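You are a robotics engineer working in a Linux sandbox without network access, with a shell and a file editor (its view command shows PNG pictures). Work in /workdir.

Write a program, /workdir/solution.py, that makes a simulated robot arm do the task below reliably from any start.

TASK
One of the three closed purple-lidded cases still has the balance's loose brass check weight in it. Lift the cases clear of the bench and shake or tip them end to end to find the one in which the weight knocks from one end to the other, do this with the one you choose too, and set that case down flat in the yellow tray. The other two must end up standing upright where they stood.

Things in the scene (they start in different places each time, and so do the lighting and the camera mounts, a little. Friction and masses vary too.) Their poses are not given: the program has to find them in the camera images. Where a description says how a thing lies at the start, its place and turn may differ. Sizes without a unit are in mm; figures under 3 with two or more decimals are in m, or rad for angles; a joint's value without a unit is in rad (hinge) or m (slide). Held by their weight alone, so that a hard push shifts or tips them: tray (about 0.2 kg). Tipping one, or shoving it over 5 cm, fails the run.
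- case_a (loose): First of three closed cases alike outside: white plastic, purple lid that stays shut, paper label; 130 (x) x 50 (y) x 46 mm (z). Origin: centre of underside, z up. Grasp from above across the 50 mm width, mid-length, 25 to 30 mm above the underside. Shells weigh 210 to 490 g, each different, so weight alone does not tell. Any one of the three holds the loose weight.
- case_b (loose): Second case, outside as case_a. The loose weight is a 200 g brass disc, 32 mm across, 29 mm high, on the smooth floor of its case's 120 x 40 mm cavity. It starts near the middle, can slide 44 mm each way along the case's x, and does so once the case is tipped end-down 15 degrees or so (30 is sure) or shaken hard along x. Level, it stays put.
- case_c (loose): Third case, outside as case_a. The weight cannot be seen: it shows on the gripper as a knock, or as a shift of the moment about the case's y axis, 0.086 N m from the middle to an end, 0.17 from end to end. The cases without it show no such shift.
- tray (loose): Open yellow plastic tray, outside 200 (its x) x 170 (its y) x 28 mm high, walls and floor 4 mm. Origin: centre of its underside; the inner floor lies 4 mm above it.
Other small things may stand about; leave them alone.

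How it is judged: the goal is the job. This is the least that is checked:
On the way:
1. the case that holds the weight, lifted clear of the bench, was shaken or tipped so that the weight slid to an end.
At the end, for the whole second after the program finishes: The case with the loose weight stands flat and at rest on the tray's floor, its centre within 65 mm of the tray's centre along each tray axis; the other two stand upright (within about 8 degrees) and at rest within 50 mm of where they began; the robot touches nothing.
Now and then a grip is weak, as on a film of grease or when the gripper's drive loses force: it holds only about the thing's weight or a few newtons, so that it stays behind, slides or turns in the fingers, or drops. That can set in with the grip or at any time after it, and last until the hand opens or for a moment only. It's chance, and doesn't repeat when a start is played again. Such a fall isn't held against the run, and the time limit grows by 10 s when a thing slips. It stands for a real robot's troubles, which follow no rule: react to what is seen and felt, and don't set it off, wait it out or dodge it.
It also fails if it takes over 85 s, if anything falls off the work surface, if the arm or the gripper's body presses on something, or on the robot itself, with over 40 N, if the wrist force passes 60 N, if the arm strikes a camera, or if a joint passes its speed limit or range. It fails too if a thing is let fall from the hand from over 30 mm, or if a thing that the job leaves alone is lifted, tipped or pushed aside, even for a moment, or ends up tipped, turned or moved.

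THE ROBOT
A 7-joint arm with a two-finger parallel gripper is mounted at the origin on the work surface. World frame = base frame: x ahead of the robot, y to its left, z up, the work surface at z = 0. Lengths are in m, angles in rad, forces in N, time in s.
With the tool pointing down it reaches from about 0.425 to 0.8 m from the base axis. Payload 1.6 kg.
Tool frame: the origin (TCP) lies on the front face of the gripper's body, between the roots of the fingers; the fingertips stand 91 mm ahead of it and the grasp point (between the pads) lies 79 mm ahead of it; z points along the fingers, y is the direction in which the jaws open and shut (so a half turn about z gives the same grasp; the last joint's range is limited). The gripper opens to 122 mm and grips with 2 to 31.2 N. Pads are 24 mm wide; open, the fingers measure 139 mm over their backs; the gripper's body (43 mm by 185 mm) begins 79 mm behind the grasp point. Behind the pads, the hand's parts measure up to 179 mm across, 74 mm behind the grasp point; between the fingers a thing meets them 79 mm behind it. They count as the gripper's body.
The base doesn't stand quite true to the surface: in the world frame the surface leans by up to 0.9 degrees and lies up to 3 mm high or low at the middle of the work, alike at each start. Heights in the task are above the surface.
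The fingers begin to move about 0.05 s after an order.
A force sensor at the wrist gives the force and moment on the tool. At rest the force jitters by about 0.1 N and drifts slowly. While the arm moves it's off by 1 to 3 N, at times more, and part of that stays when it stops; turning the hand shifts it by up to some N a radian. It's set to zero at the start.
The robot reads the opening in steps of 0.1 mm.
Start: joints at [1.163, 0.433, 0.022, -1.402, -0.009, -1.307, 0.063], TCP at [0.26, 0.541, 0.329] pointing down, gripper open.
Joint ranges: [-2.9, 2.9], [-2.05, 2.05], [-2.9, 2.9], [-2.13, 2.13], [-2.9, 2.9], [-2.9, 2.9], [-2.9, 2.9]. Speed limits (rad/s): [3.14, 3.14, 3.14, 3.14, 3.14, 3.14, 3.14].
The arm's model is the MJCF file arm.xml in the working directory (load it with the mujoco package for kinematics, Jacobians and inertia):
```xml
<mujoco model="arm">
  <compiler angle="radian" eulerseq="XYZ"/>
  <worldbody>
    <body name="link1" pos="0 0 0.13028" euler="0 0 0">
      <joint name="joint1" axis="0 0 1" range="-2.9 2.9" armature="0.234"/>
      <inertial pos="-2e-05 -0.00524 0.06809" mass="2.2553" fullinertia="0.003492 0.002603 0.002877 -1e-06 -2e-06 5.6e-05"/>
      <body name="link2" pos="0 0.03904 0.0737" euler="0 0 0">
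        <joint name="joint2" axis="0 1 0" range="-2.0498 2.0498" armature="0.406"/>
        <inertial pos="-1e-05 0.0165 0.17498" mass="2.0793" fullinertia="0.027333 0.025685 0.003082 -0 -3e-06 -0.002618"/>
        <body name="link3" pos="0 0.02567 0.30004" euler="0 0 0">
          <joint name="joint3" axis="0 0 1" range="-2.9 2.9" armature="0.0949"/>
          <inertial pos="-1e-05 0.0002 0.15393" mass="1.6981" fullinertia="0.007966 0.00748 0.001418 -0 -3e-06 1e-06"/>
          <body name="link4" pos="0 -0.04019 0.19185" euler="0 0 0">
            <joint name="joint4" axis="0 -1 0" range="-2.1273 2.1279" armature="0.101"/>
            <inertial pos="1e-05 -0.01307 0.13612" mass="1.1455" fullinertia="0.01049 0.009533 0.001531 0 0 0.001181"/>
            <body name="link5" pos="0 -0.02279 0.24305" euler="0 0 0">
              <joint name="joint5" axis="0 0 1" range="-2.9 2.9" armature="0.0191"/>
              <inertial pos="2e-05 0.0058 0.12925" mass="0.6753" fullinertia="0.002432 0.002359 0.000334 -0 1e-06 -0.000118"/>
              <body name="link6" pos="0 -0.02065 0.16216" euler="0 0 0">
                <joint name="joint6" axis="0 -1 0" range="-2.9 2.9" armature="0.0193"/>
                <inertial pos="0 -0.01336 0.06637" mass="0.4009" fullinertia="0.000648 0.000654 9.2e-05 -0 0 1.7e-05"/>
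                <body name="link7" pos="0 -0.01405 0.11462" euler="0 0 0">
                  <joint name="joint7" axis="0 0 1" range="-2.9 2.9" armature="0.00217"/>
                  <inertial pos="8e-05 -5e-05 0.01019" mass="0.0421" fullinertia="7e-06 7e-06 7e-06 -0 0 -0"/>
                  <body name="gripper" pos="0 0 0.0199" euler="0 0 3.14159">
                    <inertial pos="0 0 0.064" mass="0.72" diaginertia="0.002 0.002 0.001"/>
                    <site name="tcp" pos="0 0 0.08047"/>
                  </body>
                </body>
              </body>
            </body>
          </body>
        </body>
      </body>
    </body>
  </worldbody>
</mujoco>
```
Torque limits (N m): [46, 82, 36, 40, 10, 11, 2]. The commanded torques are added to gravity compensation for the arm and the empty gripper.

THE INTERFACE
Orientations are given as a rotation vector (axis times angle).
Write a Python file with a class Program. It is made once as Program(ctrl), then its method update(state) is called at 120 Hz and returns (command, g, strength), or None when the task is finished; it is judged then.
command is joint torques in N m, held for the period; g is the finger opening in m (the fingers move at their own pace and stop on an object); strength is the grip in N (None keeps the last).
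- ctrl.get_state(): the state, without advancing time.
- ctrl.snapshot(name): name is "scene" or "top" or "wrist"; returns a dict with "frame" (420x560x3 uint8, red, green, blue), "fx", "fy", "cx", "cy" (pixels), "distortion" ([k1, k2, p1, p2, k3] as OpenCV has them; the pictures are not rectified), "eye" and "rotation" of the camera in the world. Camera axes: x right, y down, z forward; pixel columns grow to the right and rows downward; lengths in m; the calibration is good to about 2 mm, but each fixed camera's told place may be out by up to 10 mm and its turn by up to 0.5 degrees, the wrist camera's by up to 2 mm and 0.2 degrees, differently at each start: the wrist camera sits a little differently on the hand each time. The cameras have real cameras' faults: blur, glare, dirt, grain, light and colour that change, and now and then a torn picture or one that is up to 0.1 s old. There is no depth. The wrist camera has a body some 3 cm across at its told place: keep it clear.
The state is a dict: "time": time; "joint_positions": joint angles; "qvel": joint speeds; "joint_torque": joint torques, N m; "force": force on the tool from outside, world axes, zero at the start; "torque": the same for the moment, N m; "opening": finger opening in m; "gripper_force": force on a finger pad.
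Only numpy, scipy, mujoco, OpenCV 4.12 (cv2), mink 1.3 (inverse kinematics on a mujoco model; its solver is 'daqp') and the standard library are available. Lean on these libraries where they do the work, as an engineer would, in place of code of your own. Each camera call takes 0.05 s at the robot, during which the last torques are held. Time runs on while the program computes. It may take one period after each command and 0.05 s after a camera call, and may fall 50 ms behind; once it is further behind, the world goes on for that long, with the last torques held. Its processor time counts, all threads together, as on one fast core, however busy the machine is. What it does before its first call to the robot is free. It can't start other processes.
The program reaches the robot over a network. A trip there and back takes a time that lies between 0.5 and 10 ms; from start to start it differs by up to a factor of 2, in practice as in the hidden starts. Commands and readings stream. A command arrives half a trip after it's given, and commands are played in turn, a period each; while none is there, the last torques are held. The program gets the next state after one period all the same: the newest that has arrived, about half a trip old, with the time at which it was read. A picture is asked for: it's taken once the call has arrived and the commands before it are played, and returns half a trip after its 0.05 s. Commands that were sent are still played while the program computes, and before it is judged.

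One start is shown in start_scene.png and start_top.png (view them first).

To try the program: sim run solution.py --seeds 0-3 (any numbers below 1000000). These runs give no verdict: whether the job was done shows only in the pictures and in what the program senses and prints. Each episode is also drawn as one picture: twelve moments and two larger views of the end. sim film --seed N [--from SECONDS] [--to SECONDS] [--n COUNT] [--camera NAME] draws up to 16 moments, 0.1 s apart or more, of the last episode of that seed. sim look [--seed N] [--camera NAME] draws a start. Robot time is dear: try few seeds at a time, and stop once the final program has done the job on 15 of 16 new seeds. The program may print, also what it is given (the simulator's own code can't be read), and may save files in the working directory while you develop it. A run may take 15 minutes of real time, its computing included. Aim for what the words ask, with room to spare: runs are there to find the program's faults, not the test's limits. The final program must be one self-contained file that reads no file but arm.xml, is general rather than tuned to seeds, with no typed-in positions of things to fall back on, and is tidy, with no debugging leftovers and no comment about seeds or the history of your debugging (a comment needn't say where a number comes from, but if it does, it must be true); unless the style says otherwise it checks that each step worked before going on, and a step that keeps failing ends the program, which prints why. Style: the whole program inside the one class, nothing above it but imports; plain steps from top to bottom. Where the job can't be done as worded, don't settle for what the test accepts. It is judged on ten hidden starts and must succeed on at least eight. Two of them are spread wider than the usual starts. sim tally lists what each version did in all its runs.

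View /workdir/start_scene.png

View /workdir/start_top.png

```bash
cd /workdir; ls -la; cat arm.xml | head -5; sim --help; nproc; python -V
```

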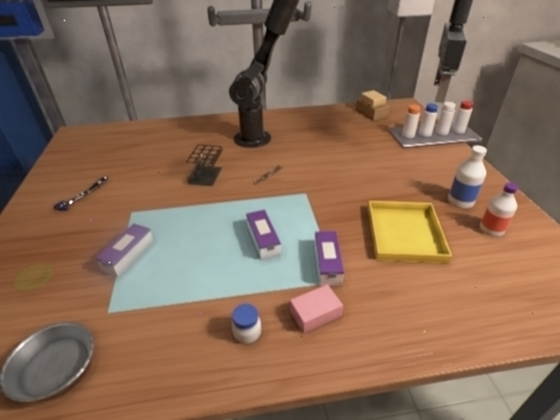

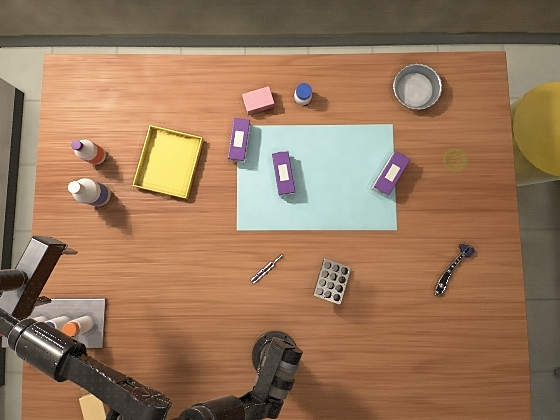

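```text
total 592
drwxr-xr-x  3 agent agent   4096 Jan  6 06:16 .
drwxr-xr-x 23 root  root    4096 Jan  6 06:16 ..
-rw-r--r--  1 agent agent   2393 Jan  1  1970 arm.xml
drwxr-xr-x  2 agent agent   4096 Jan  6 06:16 pics
-rw-r--r--  1 agent agent 247855 Jan  1  1970 start_scene.png
-rw-r--r--  1 agent agent 339957 Jan  1  1970 start_top.png
<mujoco model="arm">
  <compiler angle="radian" eulerseq="XYZ"/>
  <worldbody>
    <body name="link1" pos="0 0 0.13028" euler="0 0 0">
      <joint name="joint1" axis="0 0 1" range="-2.9 2.9" armature="0.234"/>
usage: sim [-h] {run,look,film,tally} ...

positional arguments:
  {run,look,film,tally}

options:
  -h, --help            show this help message and exit
4
Python 3.13.15
```

```bash
cd /workdir; for c in run look film tally; do sim $c --help; done; sim look --seed 1; sim look --seed 2 --camera wrist; ls pics
```

```text
usage: sim run [-h] [--seeds SEEDS] [--film] program

positional arguments:
  program

options:
  -h, --help     show this help message and exit
  --seeds SEEDS
  --film
usage: sim look [-h] [--seed SEED] [--camera CAMERA]

options:
  -h, --help       show this help message and exit
  --seed SEED
  --camera CAMERA
usage: sim film [-h] [--seed SEED] [--from START] [--to STOP] [--n N]
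                [--camera CAMERA]

options:
  -h, --help       show this help message and exit
  --seed SEED
  --from START
  --to STOP
  --n N
  --camera CAMERA
usage: sim tally [-h] [program]

positional arguments:
  program

options:
  -h, --help  show this help message and exit
picture: /workdir/pics/look_1.png
picture: /workdir/pics/look_2.png
look_1.png
look_2.png
```

View /workdir/pics/look_1.png

View /workdir/pics/look_2.png

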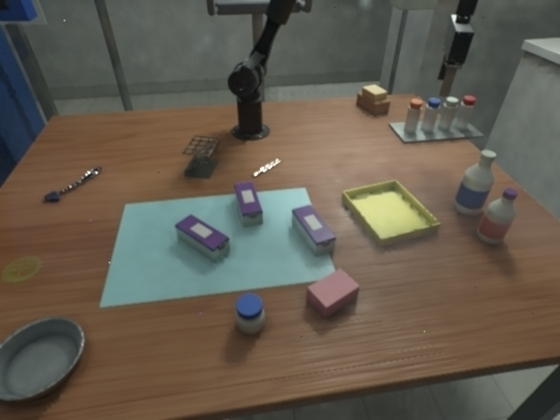

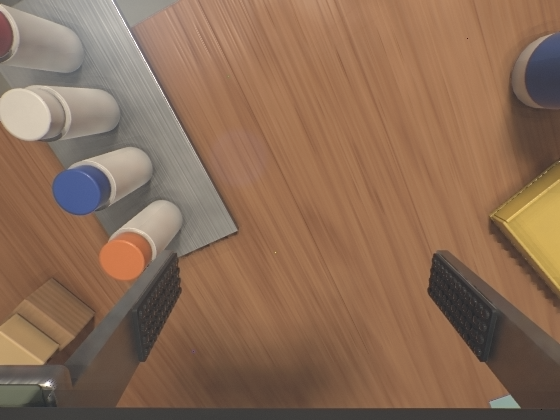

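```bash
cd /workdir; mkdir -p dev; for s in $(seq 10 29); do sim look --seed $s --camera top >/dev/null; done
python -c "
import cv2,numpy as np
ims=[cv2.imread(f'pics/look_{s}.png') for s in range(10,30)]
print(ims[0].shape)
ims=[i[20:330,20:540] for i in ims]
cv2.imwrite('dev/m.png',np.vstack([np.hstack(ims[i*4:i*4+4]) for i in range(5)]))"
cat > dev/probe.py <<'E'
import numpy as np, pickle
class Program:
    def __init__(s,ctrl):
        s.c=ctrl; s.n=0
    def update(s,st):
        s.n+=1
        if s.n==1:
            print(st)
            d={k:s.c.snapshot(k) for k in('top','scene','wrist')}
            for k in d: print(k,{a:b for a,b in d[k].items() if a!='frame'})
            d['st']=st
            pickle.dump(d,open('dev/probe.pkl','wb'))
        if s.n<6: print(st['time'])
        if s.n>5: return None
        return np.zeros(7),0.122,20
E
sim run dev/probe.py --seeds 0; ls dev
```

View /workdir/dev/m.png

```text
(420, 560, 3)
seed 0: ran (1.5 s)
  peaks (forces smoothed over 0.04 s; joint_speed as a share of its limit): {'wrist_N': 1.78, 'joint_speed': 0.05}
  printed:
    {'time': 0.0, 'joint_positions': array([ 1.16631927,  0.44170044,  0.02559595, -1.40955322, -0.00381891,
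           -1.30438729,  0.06367744]), 'qvel': array([-0.00305243, -0.00125079, -0.00250962, -0.00014454,  0.00146436,
            0.00468019,  0.00043185]), 'joint_torque': array([-2.05571042e-01, -1.73587297e+01, -1.03366832e+00,  7.94348269e+00,
           -3.80703375e-01, -9.97456702e-03,  5.14623295e-02]), 'force': array([0., 0., 0.]), 'torque': array([-0.0023322 , -0.00150856, -0.003508  ]), 'gripper_force': 0.0, 'opening': 0.121945}
    top {'fx': 424.375, 'fy': 424.375, 'cx': 271.625, 'cy': 191.5625, 'distortion': array([ 0.16, -0.22,  0.  ,  0.  ,  0.  ]), 'eye': array([0.31233567, 0.00719588, 1.32584221]), 'rotation': array([-2.13488531,  2.15630304, -0.16272286])}
    scene {'fx': 373.12333333333333, 'fy': 373.12333333333333, 'cx': 279.5, 'cy': 209.5, 'distortion': array([-0.05,  0.06,  0.  ,  0.  ,  0.  ]), 'eye': array([ 1.21832017, -0.07539394,  0.66149084]), 'rotation': array([-1.78960522, -1.58752968,  0.72566987])}
    wrist {'fx': 342.46625, 'fy': 341.97625, 'cx': 279.59625, 'cy': 205.88625000000002, 'distortion': array([-5.494e-02,  6.203e-02,  2.200e-04, -4.000e-05, -2.105e-02]), 'eye': array([0.27702598, 0.61871961, 0.38209267]), 'rotation': array([ 2.77706617, -0.62374126, -0.10296665])}
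    0.0
    0.1667
    0.175
    0.1833
    0.1917
seed 0 drawn, picture: /workdir/pics/film_1_0.png
1 run
probe.pkl
probe.py
[ WARN:0@0.078] global loadsave.cpp:275 findDecoder imread_('pics/look_23.png'): can't open/read file: check file path/integrity
[ WARN:0@0.078] global loadsave.cpp:275 findDecoder imread_('pics/look_24.png'): can't open/read file: check file path/integrity
[ WARN:0@0.078] global loadsave.cpp:275 findDecoder imread_('pics/look_25.png'): can't open/read file: check file path/integrity
[ WARN:0@0.078] global loadsave.cpp:275 findDecoder imread_('pics/look_26.png'): can't open/read file: check file path/integrity
[ WARN:0@0.078] global loadsave.cpp:275 findDecoder imread_('pics/look_27.png'): can't open/read file: check file path/integrity
[ WARN:0@0.078] global loadsave.cpp:275 findDecoder imread_('pics/look_28.png'): can't open/read file: check file path/integrity
[ WARN:0@0.078] global loadsave.cpp:275 findDecoder imread_('pics/look_29.png'): can't open/read file: check file path/integrity
Traceback (most recent call last):
  File "<string>", line 5, in <module>
    ims=[i[20:330,20:540] for i in ims]
         ~^^^^^^^^^^^^^^^
TypeError: 'NoneType' object is not subscriptable
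```

```text
The path /workdir/dev/m.png does not exist. Please provide a valid path.
```

```bash
cd /workdir; sim look --seed 23 --camera top; ls pics
python -c "
import cv2,numpy as np
ims=[cv2.imread(f'pics/look_{s}.png') for s in range(10,22)]
ims=[i[20:330,20:540] for i in ims]
cv2.imwrite('dev/m.png',np.vstack([np.hstack(ims[i*3:i*3+3]) for i in range(4)]))"
```

View /workdir/dev/m.png

```text
picture: /workdir/pics/look_23.png
film_1_0.png
look_1.png
look_10.png
look_11.png
look_12.png
look_13.png
look_14.png
look_15.png
look_16.png
look_17.png
look_18.png
look_19.png
look_2.png
look_20.png
look_21.png
look_22.png
look_23.png
look_3.png
look_4.png
look_5.png
look_6.png
look_7.png
look_8.png
look_9.png
```

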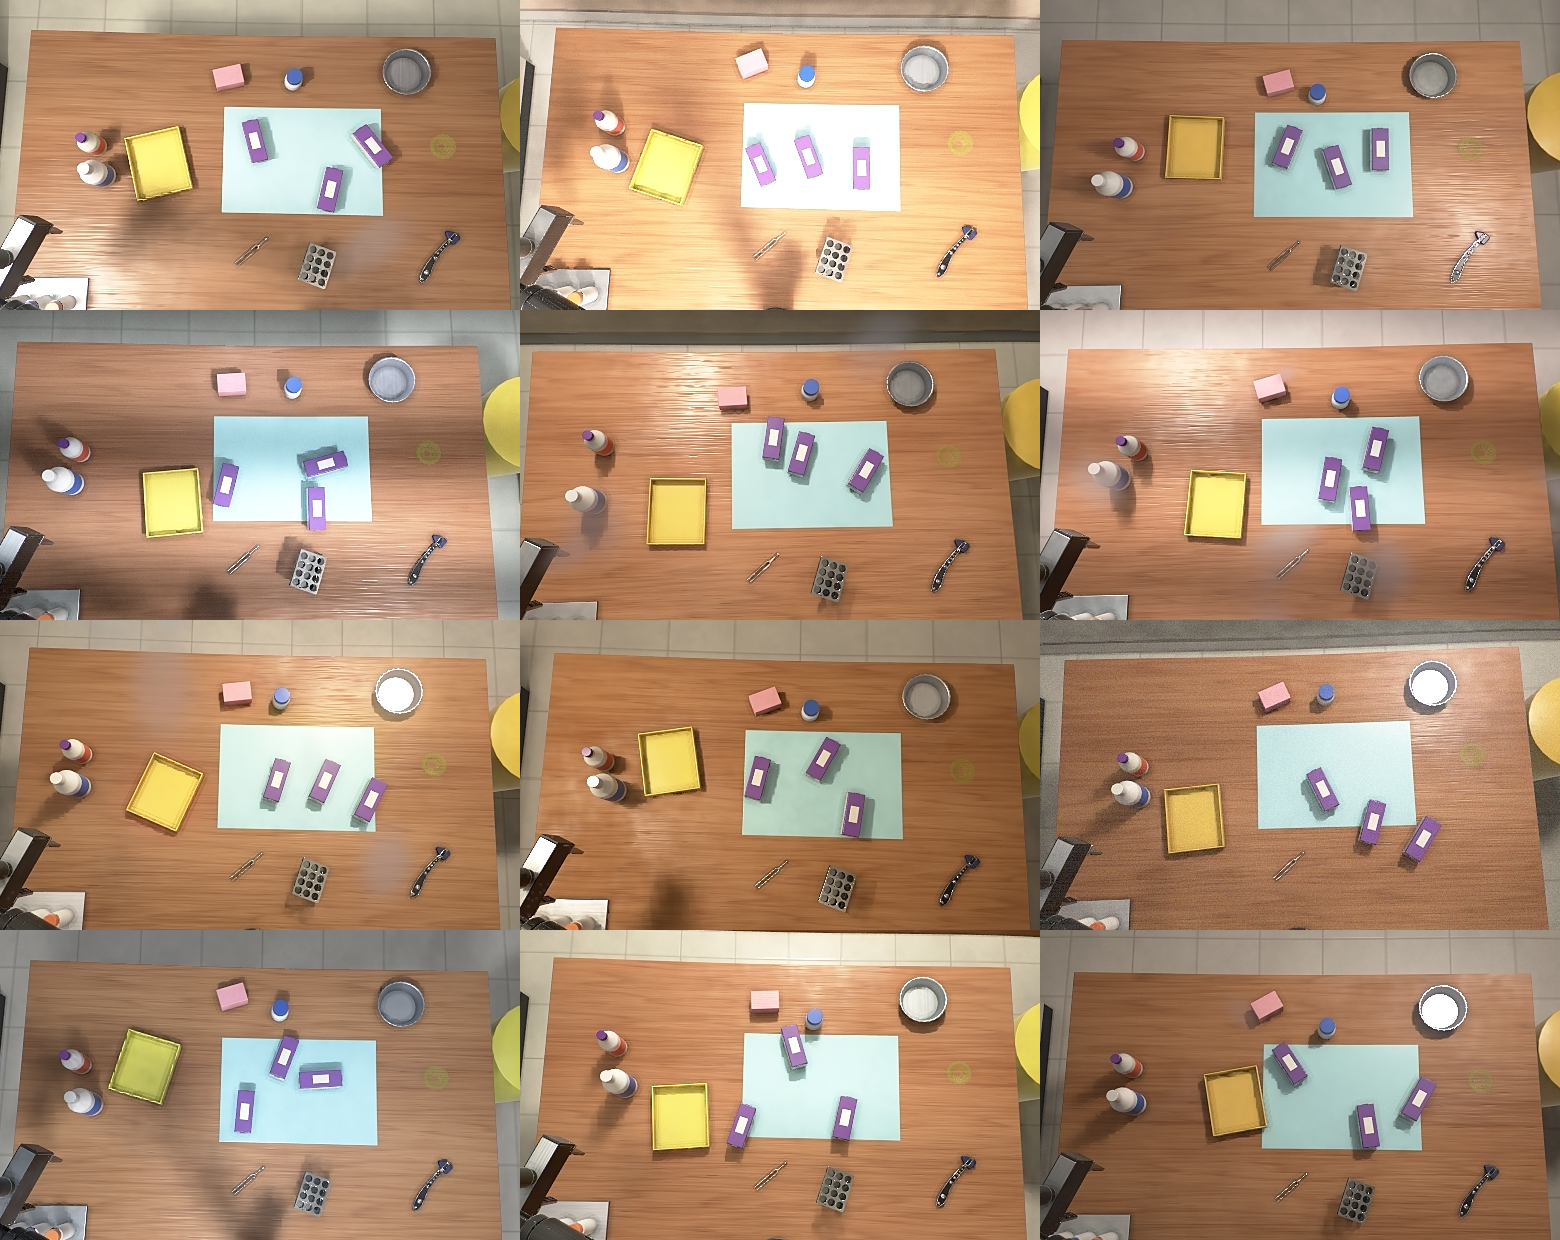

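```bash
cd /workdir; cat > dev/a.py <<'E'
import pickle,numpy as np,mujoco,cv2
from scipy.spatial.transform import Rotation as R
np.set_printoptions(precision=4,suppress=True)
d=pickle.load(open('dev/probe.pkl','rb'))
m=mujoco.MjModel.from_xml_path('arm.xml');D=mujoco.MjData(m)
D.qpos[:]=d['st']['joint_positions'];mujoco.mj_forward(m,D)
p=D.site_xpos[0];Rt=D.site_xmat[0].reshape(3,3);print(p,Rt)
w=d['wrist'];print(Rt.T@(w['eye']-p),Rt.T@R.from_rotvec(w['rotation']).as_matrix())
M=np.zeros((7,7));mujoco.mj_fullM(m,M,D.qM) if hasattr(D,'qM') else None;print(M, mujoco.__version__)
def ortho(s,z,res=.002):
    xs=np.arange(1.0,0.1,-res);ys=np.arange(.7,-.7,-res)
    X,Y=np.meshgrid(xs,ys,indexing='ij');P=np.stack([X,Y,0*X+z],-1).reshape(-1,3)
    Rc=R.from_rotvec(s['rotation']).as_matrix()
    K=np.array([[s['fx'],0,s['cx']],[0,s['fy'],s['cy']],[0,0,1]])
    uv=cv2.projectPoints((P-s['eye'])@Rc,np.zeros(3),np.zeros(3),K,s['distortion'])[0].reshape(*X.shape,2).astype('f4')
    return cv2.remap(s['frame'],uv,None,cv2.INTER_LINEAR)[...,::-1]
cv2.imwrite('dev/o.png',np.hstack([ortho(d['top'],.046),ortho(d['scene'],.046)]))
E
python dev/a.py
```

View /workdir/dev/o.png

```text
[0.2552 0.5421 0.3207] [[ 0.4294  0.903  -0.0119]
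 [ 0.903  -0.4295 -0.0102]
 [-0.0143 -0.0064 -0.9999]]
[ 0.0777 -0.0135 -0.0625] [[ 0.0012 -0.9589 -0.2838]
 [ 1.      0.0009  0.0011]
 [-0.0007 -0.2838  0.9589]]
Traceback (most recent call last):
  File "/workdir/dev/a.py", line 9, in <module>
    M=np.zeros((7,7));mujoco.mj_fullM(m,M,D.qM) if hasattr(D,'qM') else None;print(M, mujoco.__version__)
                      ~~~~~~~~~~~~~~~^^^^^^^^^^
TypeError: mj_fullM(): incompatible function arguments. The following argument types are supported:
    1. (m: mujoco._structs.MjModel, d: mujoco._structs.MjData, dst: typing.Annotated[numpy.typing.NDArray[numpy.float64], "[m, n]", "flags.writeable", "flags.c_contiguous"]) -> None

Invoked with: <mujoco._structs.MjModel object at 0x7f06ecfd44b0>, array([[0., 0., 0., 0., 0., 0., 0.],
       [0., 0., 0., 0., 0., 0., 0.],
       [0., 0., 0., 0., 0., 0., 0.],
       [0., 0., 0., 0., 0., 0., 0.],
       [0., 0., 0., 0., 0., 0., 0.],
       [0., 0., 0., 0., 0., 0., 0.],
       [0., 0., 0., 0., 0., 0., 0.]]), array([ 1.1216,  1.9492, -0.0724,  0.4881,  0.0892,  0.5341,  0.4894,
        0.0044, -0.3814,  0.0053,  0.052 , -0.0166,  0.0812,  0.0179,
        0.1003,  0.0528, -0.0016,  0.0521,  0.0157,  0.026 ,  0.0063,
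        0.0032, -0.    ,  0.0003,  0.    , -0.0009,  0.    , -0.001 ])
```

```text
The path /workdir/dev/o.png does not exist. Please provide a valid path.
```

```bash
cd /workdir; sed -i 's/mujoco.mj_fullM(m,M,D.qM) if hasattr(D,.qM.) else None/mujoco.mj_fullM(m,D,M)/' dev/a.py; python dev/a.py
```

View /workdir/dev/o.png

```text
[0.2552 0.5421 0.3207] [[ 0.4294  0.903  -0.0119]
 [ 0.903  -0.4295 -0.0102]
 [-0.0143 -0.0064 -0.9999]]
[ 0.0777 -0.0135 -0.0625] [[ 0.0012 -0.9589 -0.2838]
 [ 1.      0.0009  0.0011]
 [-0.0007 -0.2838  0.9589]]
[[ 1.1216 -0.0724  0.5341  0.0053  0.1003  0.0063 -0.001 ]
 [-0.0724  1.9492  0.0892 -0.3814  0.0179  0.026   0.    ]
 [ 0.5341  0.0892  0.4881  0.0044  0.0812  0.0157 -0.0009]
 [ 0.0053 -0.3814  0.0044  0.4894 -0.0166  0.0521  0.    ]
 [ 0.1003  0.0179  0.0812 -0.0166  0.052  -0.0016  0.0003]
 [ 0.0063  0.026   0.0157  0.0521 -0.0016  0.0528 -0.    ]
 [-0.001   0.     -0.0009  0.      0.0003 -0.      0.0032]] 3.10.0
```

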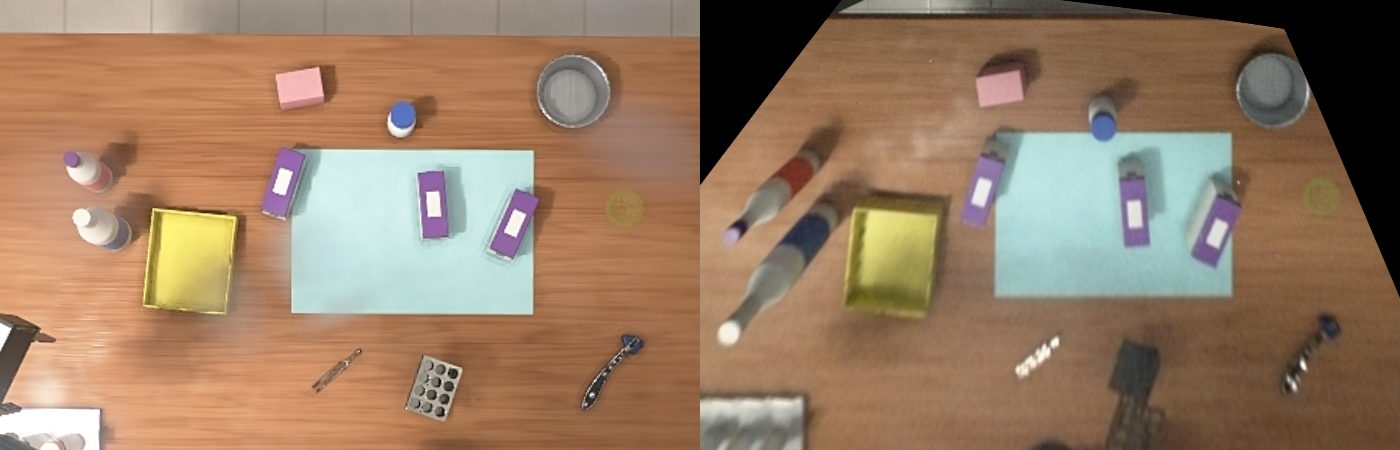

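```bash
cd /workdir; cat > dev/p2.py <<'E'
import numpy as np, pickle, cv2, mujoco, mink, time
from scipy.spatial.transform import Rotation as Rot, Slerp
from scipy.interpolate import CubicSpline
class Program:
    def __init__(s,ctrl):
        s.c=ctrl; s.m=mujoco.MjModel.from_xml_path('arm.xml'); s.d=mujoco.MjData(s.m)
        s.cfg=mink.Configuration(s.m); s.task=mink.FrameTask('tcp','site',1.,0.5)
        s.post=mink.PostureTask(s.m,cost=[0,0,0.05,0,0,0,0]); s.post.set_target(np.zeros(7))
        s.lim=[mink.ConfigurationLimit(s.m)]
        s.st=ctrl.get_state(); s.q=s.st['joint_positions'].copy(); s.qd=np.zeros(7); s.qdd=np.zeros(7)
        s.I=np.zeros(7); s.g=.122; s.log=[]; s.pics=[]; s.tag=''; s.gen=s.run(); s.load=0
    def fk(s,q):
        s.d.qpos[:]=q; mujoco.mj_kinematics(s.m,s.d); R=s.d.site_xmat[0].reshape(3,3).copy()
        return s.d.site_xpos[0]+.079*R[:,2],R
    def ik(s,p,R,q):
        s.cfg.update(q); s.task.set_target(mink.SE3.from_rotation_and_translation(mink.SO3.from_matrix(R),p-.079*R[:,2]))
        for i in range(12):
            v=mink.solve_ik(s.cfg,[s.task,s.post],1.,'daqp',damping=1e-6,limits=s.lim); s.cfg.integrate_inplace(v,1.)
            if abs(v).max()<1e-3: break
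        return s.cfg.q
    def down(s,yaw,tilt=0): return Rot.from_euler('ZYX',[yaw,tilt,np.pi]).as_matrix()
    def move(s,p,R,T):
        p0,R0=s.fk(s.q); u=np.linspace(0,1,7); sl=Slerp([0,1],Rot.from_matrix([R0,R])); Q=[s.q]
        t=time.process_time()
        for k in u[1:]: Q.append(s.ik(p0+(p-p0)*k,sl(k).as_matrix(),Q[-1]))
        print(s.tag,'ik',round(time.process_time()-t,3),np.round(Q[-1],2),np.linalg.norm(s.fk(Q[-1])[0]-p).round(4))
        sp=CubicSpline(u,Q); yield
        t0=s.st['time']
        while True:
            x=min(1,(s.st['time']-t0)/T); a=10*x**3-15*x**4+6*x**5; b=30*x*x*(1-x)**2/T; c=60*x*(1-x)*(1-2*x)/T**2
            s.q,s.qd,s.qdd=sp(a),sp(a,1)*b,sp(a,2)*b*b+sp(a,1)*c
            yield
            if x>=1: break
    def wait(s,T):
        t0=s.st['time']
        while s.st['time']<t0+T: yield
    def snap(s,n):
        p=s.c.snapshot(n); p['st']=s.st; p['tag']=s.tag; p['name']=n; s.pics.append(p); return p
    def lids(s,p,c,half,res):
        xs=np.arange(c[0]-half[0],c[0]+half[0],res); ys=np.arange(c[1]-half[1],c[1]+half[1],res)
        X,Y=np.meshgrid(xs,ys); P=(np.stack([X,Y,0*X+.046],-1)-p['eye'])@Rot.from_rotvec(p['rotation']).as_matrix()
        x,y=P[...,0]/P[...,2],P[...,1]/P[...,2]; r=x*x+y*y; k=p['distortion']; f=1+k[0]*r+k[1]*r*r+k[4]*r**3
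        im=cv2.remap(p['frame'],(x*f*p['fx']+p['cx']).astype('f4'),(y*f*p['fy']+p['cy']).astype('f4'),1).astype('f4')
        m=((np.minimum(im[...,0],im[...,2])-im[...,1])/(im.max(-1)+10)>.15)&(im[...,2]>im[...,0])
        out=[]
        for k in cv2.findContours(m.astype('u1'),0,1)[0]:
            (u,v),(w,h),a=cv2.minAreaRect(k)
            if w<h: w,h,a=h,w,a+90
            if .11<w*res<.15 and .04<h*res<.07:
                pos=np.array([xs[0]+u*res,ys[0]+v*res]); b=np.arctan2(pos[1],pos[0])
                out.append((pos,b+(np.radians(a)-b+np.pi/2)%np.pi-np.pi/2,w*res,h*res))
        return out
    def run(s):
        yield from s.wait(.2)
        L=s.lids(s.snap('top'),(.6,0),(.3,.5),.002); print(L)
        L.sort(key=lambda l:-l[0][1])
        for i,(pos,yaw,_,_) in enumerate(L):
            s.tag=f'hover{i}'
            if i==0: yield from s.move(np.r_[pos,.24],s.down(yaw),2.2); yield from s.wait(.3); s.snap('wrist')
            yield from s.move(np.r_[pos,.13],s.down(yaw),1.5); yield from s.wait(.5)
            l=s.lids(s.snap('wrist'),pos,(.1,.1),.001); print(l); pos,yaw=l[0][:2]; s.g=.08
            s.tag=f'above{i}'; yield from s.move(np.r_[pos,.08],s.down(yaw),.8); yield from s.wait(.4); s.snap('wrist')
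            s.tag=f'down{i}'; yield from s.move(np.r_[pos,.028],s.down(yaw),1.); yield from s.wait(.3); s.snap('wrist')
            s.tag=f'close{i}'; s.g=0; yield from s.wait(1.); s.snap('wrist')
            s.tag=f'lift{i}'; yield from s.move(np.r_[pos,.1],s.down(yaw),1.); yield from s.wait(.5); s.snap('wrist')
            for j,t in enumerate((.52,0,-.52,0)):
                s.tag=f'tip{i}{j}'; yield from s.move(np.r_[pos,.1],s.down(yaw,t),1.); yield from s.wait(.5)
                s.snap('wrist')
            s.tag=f'put{i}'; yield from s.move(np.r_[pos,.029],s.down(yaw),1.5); yield from s.wait(.2)
            s.tag=f'open{i}'; s.g=.08; yield from s.wait(.6)
            s.tag=f'up{i}'; yield from s.move(np.r_[pos,.13],s.down(yaw),1.); s.g=.122
    def update(s,st):
        dt=min(st['time']-s.st['time'],.02); s.st=st
        try: next(s.gen)
        except StopIteration:
            pickle.dump((s.log,s.pics),open('dev/p2.pkl','wb')); return None
        q,qd=st['joint_positions'],st['qvel']
        s.d.qpos[:]=q; s.d.qvel[:]=0; mujoco.mj_forward(s.m,s.d); g=s.d.qfrc_bias.copy()
        s.d.qvel[:]=s.qd; mujoco.mj_forward(s.m,s.d); M=np.zeros((7,7)); mujoco.mj_fullM(s.m,s.d,M)
        e=s.q-q; Kp=350*M+np.diag([30,30,20,20,8,8,2]); Kd=30*M+np.diag([1,1,1,1,.2,.2,.03])
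        s.I+=5*dt*Kp@e
        ff=M@s.qdd+s.d.qfrc_bias-g
        tau=ff+Kp@e+Kd@(s.qd-qd)+s.I
        s.log.append(dict(st,qr=s.q.copy(),qdr=s.qd.copy(),tau=tau,ff=ff,g=g,tag=s.tag))
        return tau,s.g,31.
E
sim run dev/p2.py --seeds 0; python -c "import matplotlib; print(matplotlib.__version__)"
```

```text
seed 0: ran (55.23 s, 0.4 s of it while the program computed)
  peaks (forces smoothed over 0.04 s; joint_speed as a share of its limit): {'wrist_N': 9.09, 'joint_speed': 0.68}
  printed:
    [(array([0.63730066, 0.13303204]), np.float64(-0.3120421854504212), 0.12967797851562501, 0.04598901748657227), (array([ 0.59124298, -0.1659068 ]), np.float64(0.07485984370071641), 0.1291373291015625, 0.048563610076904296), (array([ 0.55428867, -0.32935049]), np.float64(-0.41822428232464315), 0.12996429443359375, 0.0501580924987793)]
    hover0 ik 0.0 [ 0.26  0.55  0.   -1.25 -0.   -1.35  0.57] 0.0
    hover0 ik 0.004 [ 0.26  0.62  0.   -1.41 -0.   -1.11  0.57] 0.0
    [(array([0.62961753, 0.13540388]), np.float64(-0.3045108990457317), 0.12957960510253907, 0.04881722259521484)]
    above0 ik 0.004 [ 0.26  0.66  0.   -1.48 -0.   -1.    0.57] 0.0
    down0 ik 0.004 [ 0.26  0.72  0.   -1.52 -0.   -0.9   0.57] 0.0
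    lift0 ik 0.0 [ 0.26  0.64  0.   -1.46 -0.   -1.04  0.57] 0.0
    tip00 ik 0.004 [ 0.16  0.93  0.   -0.98  0.23 -1.7   0.44] 0.0
    tip01 ik 0.003 [ 0.26  0.64 -0.   -1.46  0.   -1.04  0.57] 0.0
    tip02 ik 0.004 [ 0.39  0.49  0.   -1.92 -0.82 -0.45  1.39] 0.0
    tip03 ik 0.003 [ 0.26  0.64 -0.   -1.46  0.   -1.04  0.57] 0.0
    put0 ik 0.004 [ 0.26  0.72  0.   -1.52 -0.   -0.9   0.57] 0.0
    up0 ik 0.005 [ 0.26  0.61  0.   -1.43 -0.   -1.1   0.57] 0.0
    hover1 ik 0.002 [-0.22  0.56  0.   -1.52 -0.   -1.06 -0.29] 0.0
    [(array([ 0.58593533, -0.16616704]), np.float64(0.08490179193356462), 0.1309097442626953, 0.04914150238037109)]
    above1 ik 0.0 [-0.22  0.6   0.   -1.59 -0.   -0.95 -0.31] 0.0
    down1 ik 0.0 [-0.22  0.67  0.   -1.63 -0.   -0.85 -0.31] 0.0
    lift1 ik 0.004 [-0.22  0.58  0.   -1.57 -0.   -0.99 -0.31] 0.0
    tip10 ik 0.004 [-0.16  0.87  0.   -1.13 -0.12 -1.65 -0.23] 0.0
    tip11 ik 0.003 [-0.22  0.58  0.   -1.57 -0.   -0.99 -0.31] 0.0
    tip12 ik 0.0 [-0.33  0.42 -0.   -1.93  0.59 -0.37 -0.92] 0.0
    tip13 ik 0.0 [-0.22  0.58  0.   -1.57 -0.   -0.99 -0.31] 0.0
    put1 ik 0.004 [-0.22  0.67  0.   -1.63 -0.   -0.85 -0.31] 0.0
    up1 ik 0.002 [-0.22  0.55  0.   -1.54 -0.   -1.05 -0.31] 0.0
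    hover2 ik 0.0 [-0.48  0.61 -0.   -1.43  0.   -1.1  -0.07] 0.0
    [(array([ 0.54897292, -0.32875133]), np.float64(-0.4110646400500739), 0.13075845336914063, 0.04940756225585938)]
    above2 ik 0.004 [-0.49  0.65  0.   -1.49 -0.   -1.   -0.08] 0.0
    down2 ik 0.0 [-0.49  0.72  0.   -1.53 -0.   -0.9  -0.08] 0.0
    lift2 ik 0.004 [-0.49  0.63  0.   -1.47 -0.   -1.04 -0.08] 0.0
    tip20 ik 0.0 [-0.47  0.95  0.   -0.95 -0.03 -1.75 -0.06] 0.0
    tip21 ik 0.0 [-0.49  0.63  0.   -1.47 -0.   -1.04 -0.08] 0.0
    tip22 ik 0.004 [-0.51  0.45 -0.   -1.91  0.19 -0.27 -0.27] 0.0
    tip23 ik 0.0 [-0.49  0.63  0.   -1.47 -0.   -1.04 -0.08] 0.0
    put2 ik 0.004 [-0.49  0.71  0.   -1.53 -0.   -0.9  -0.08] 0.0
    up2 ik 0.001 [-0.49  0.6   0.   -1.44 -0.   -1.1  -0.08] 0.0
seed 0 drawn, picture: /workdir/pics/film_2_0.png
1 run
Traceback (most recent call last):
  File "<string>", line 1, in <module>
    import matplotlib; print(matplotlib.__version__)
    ^^^^^^^^^^^^^^^^^
ModuleNotFoundError: No module named 'matplotlib'
```

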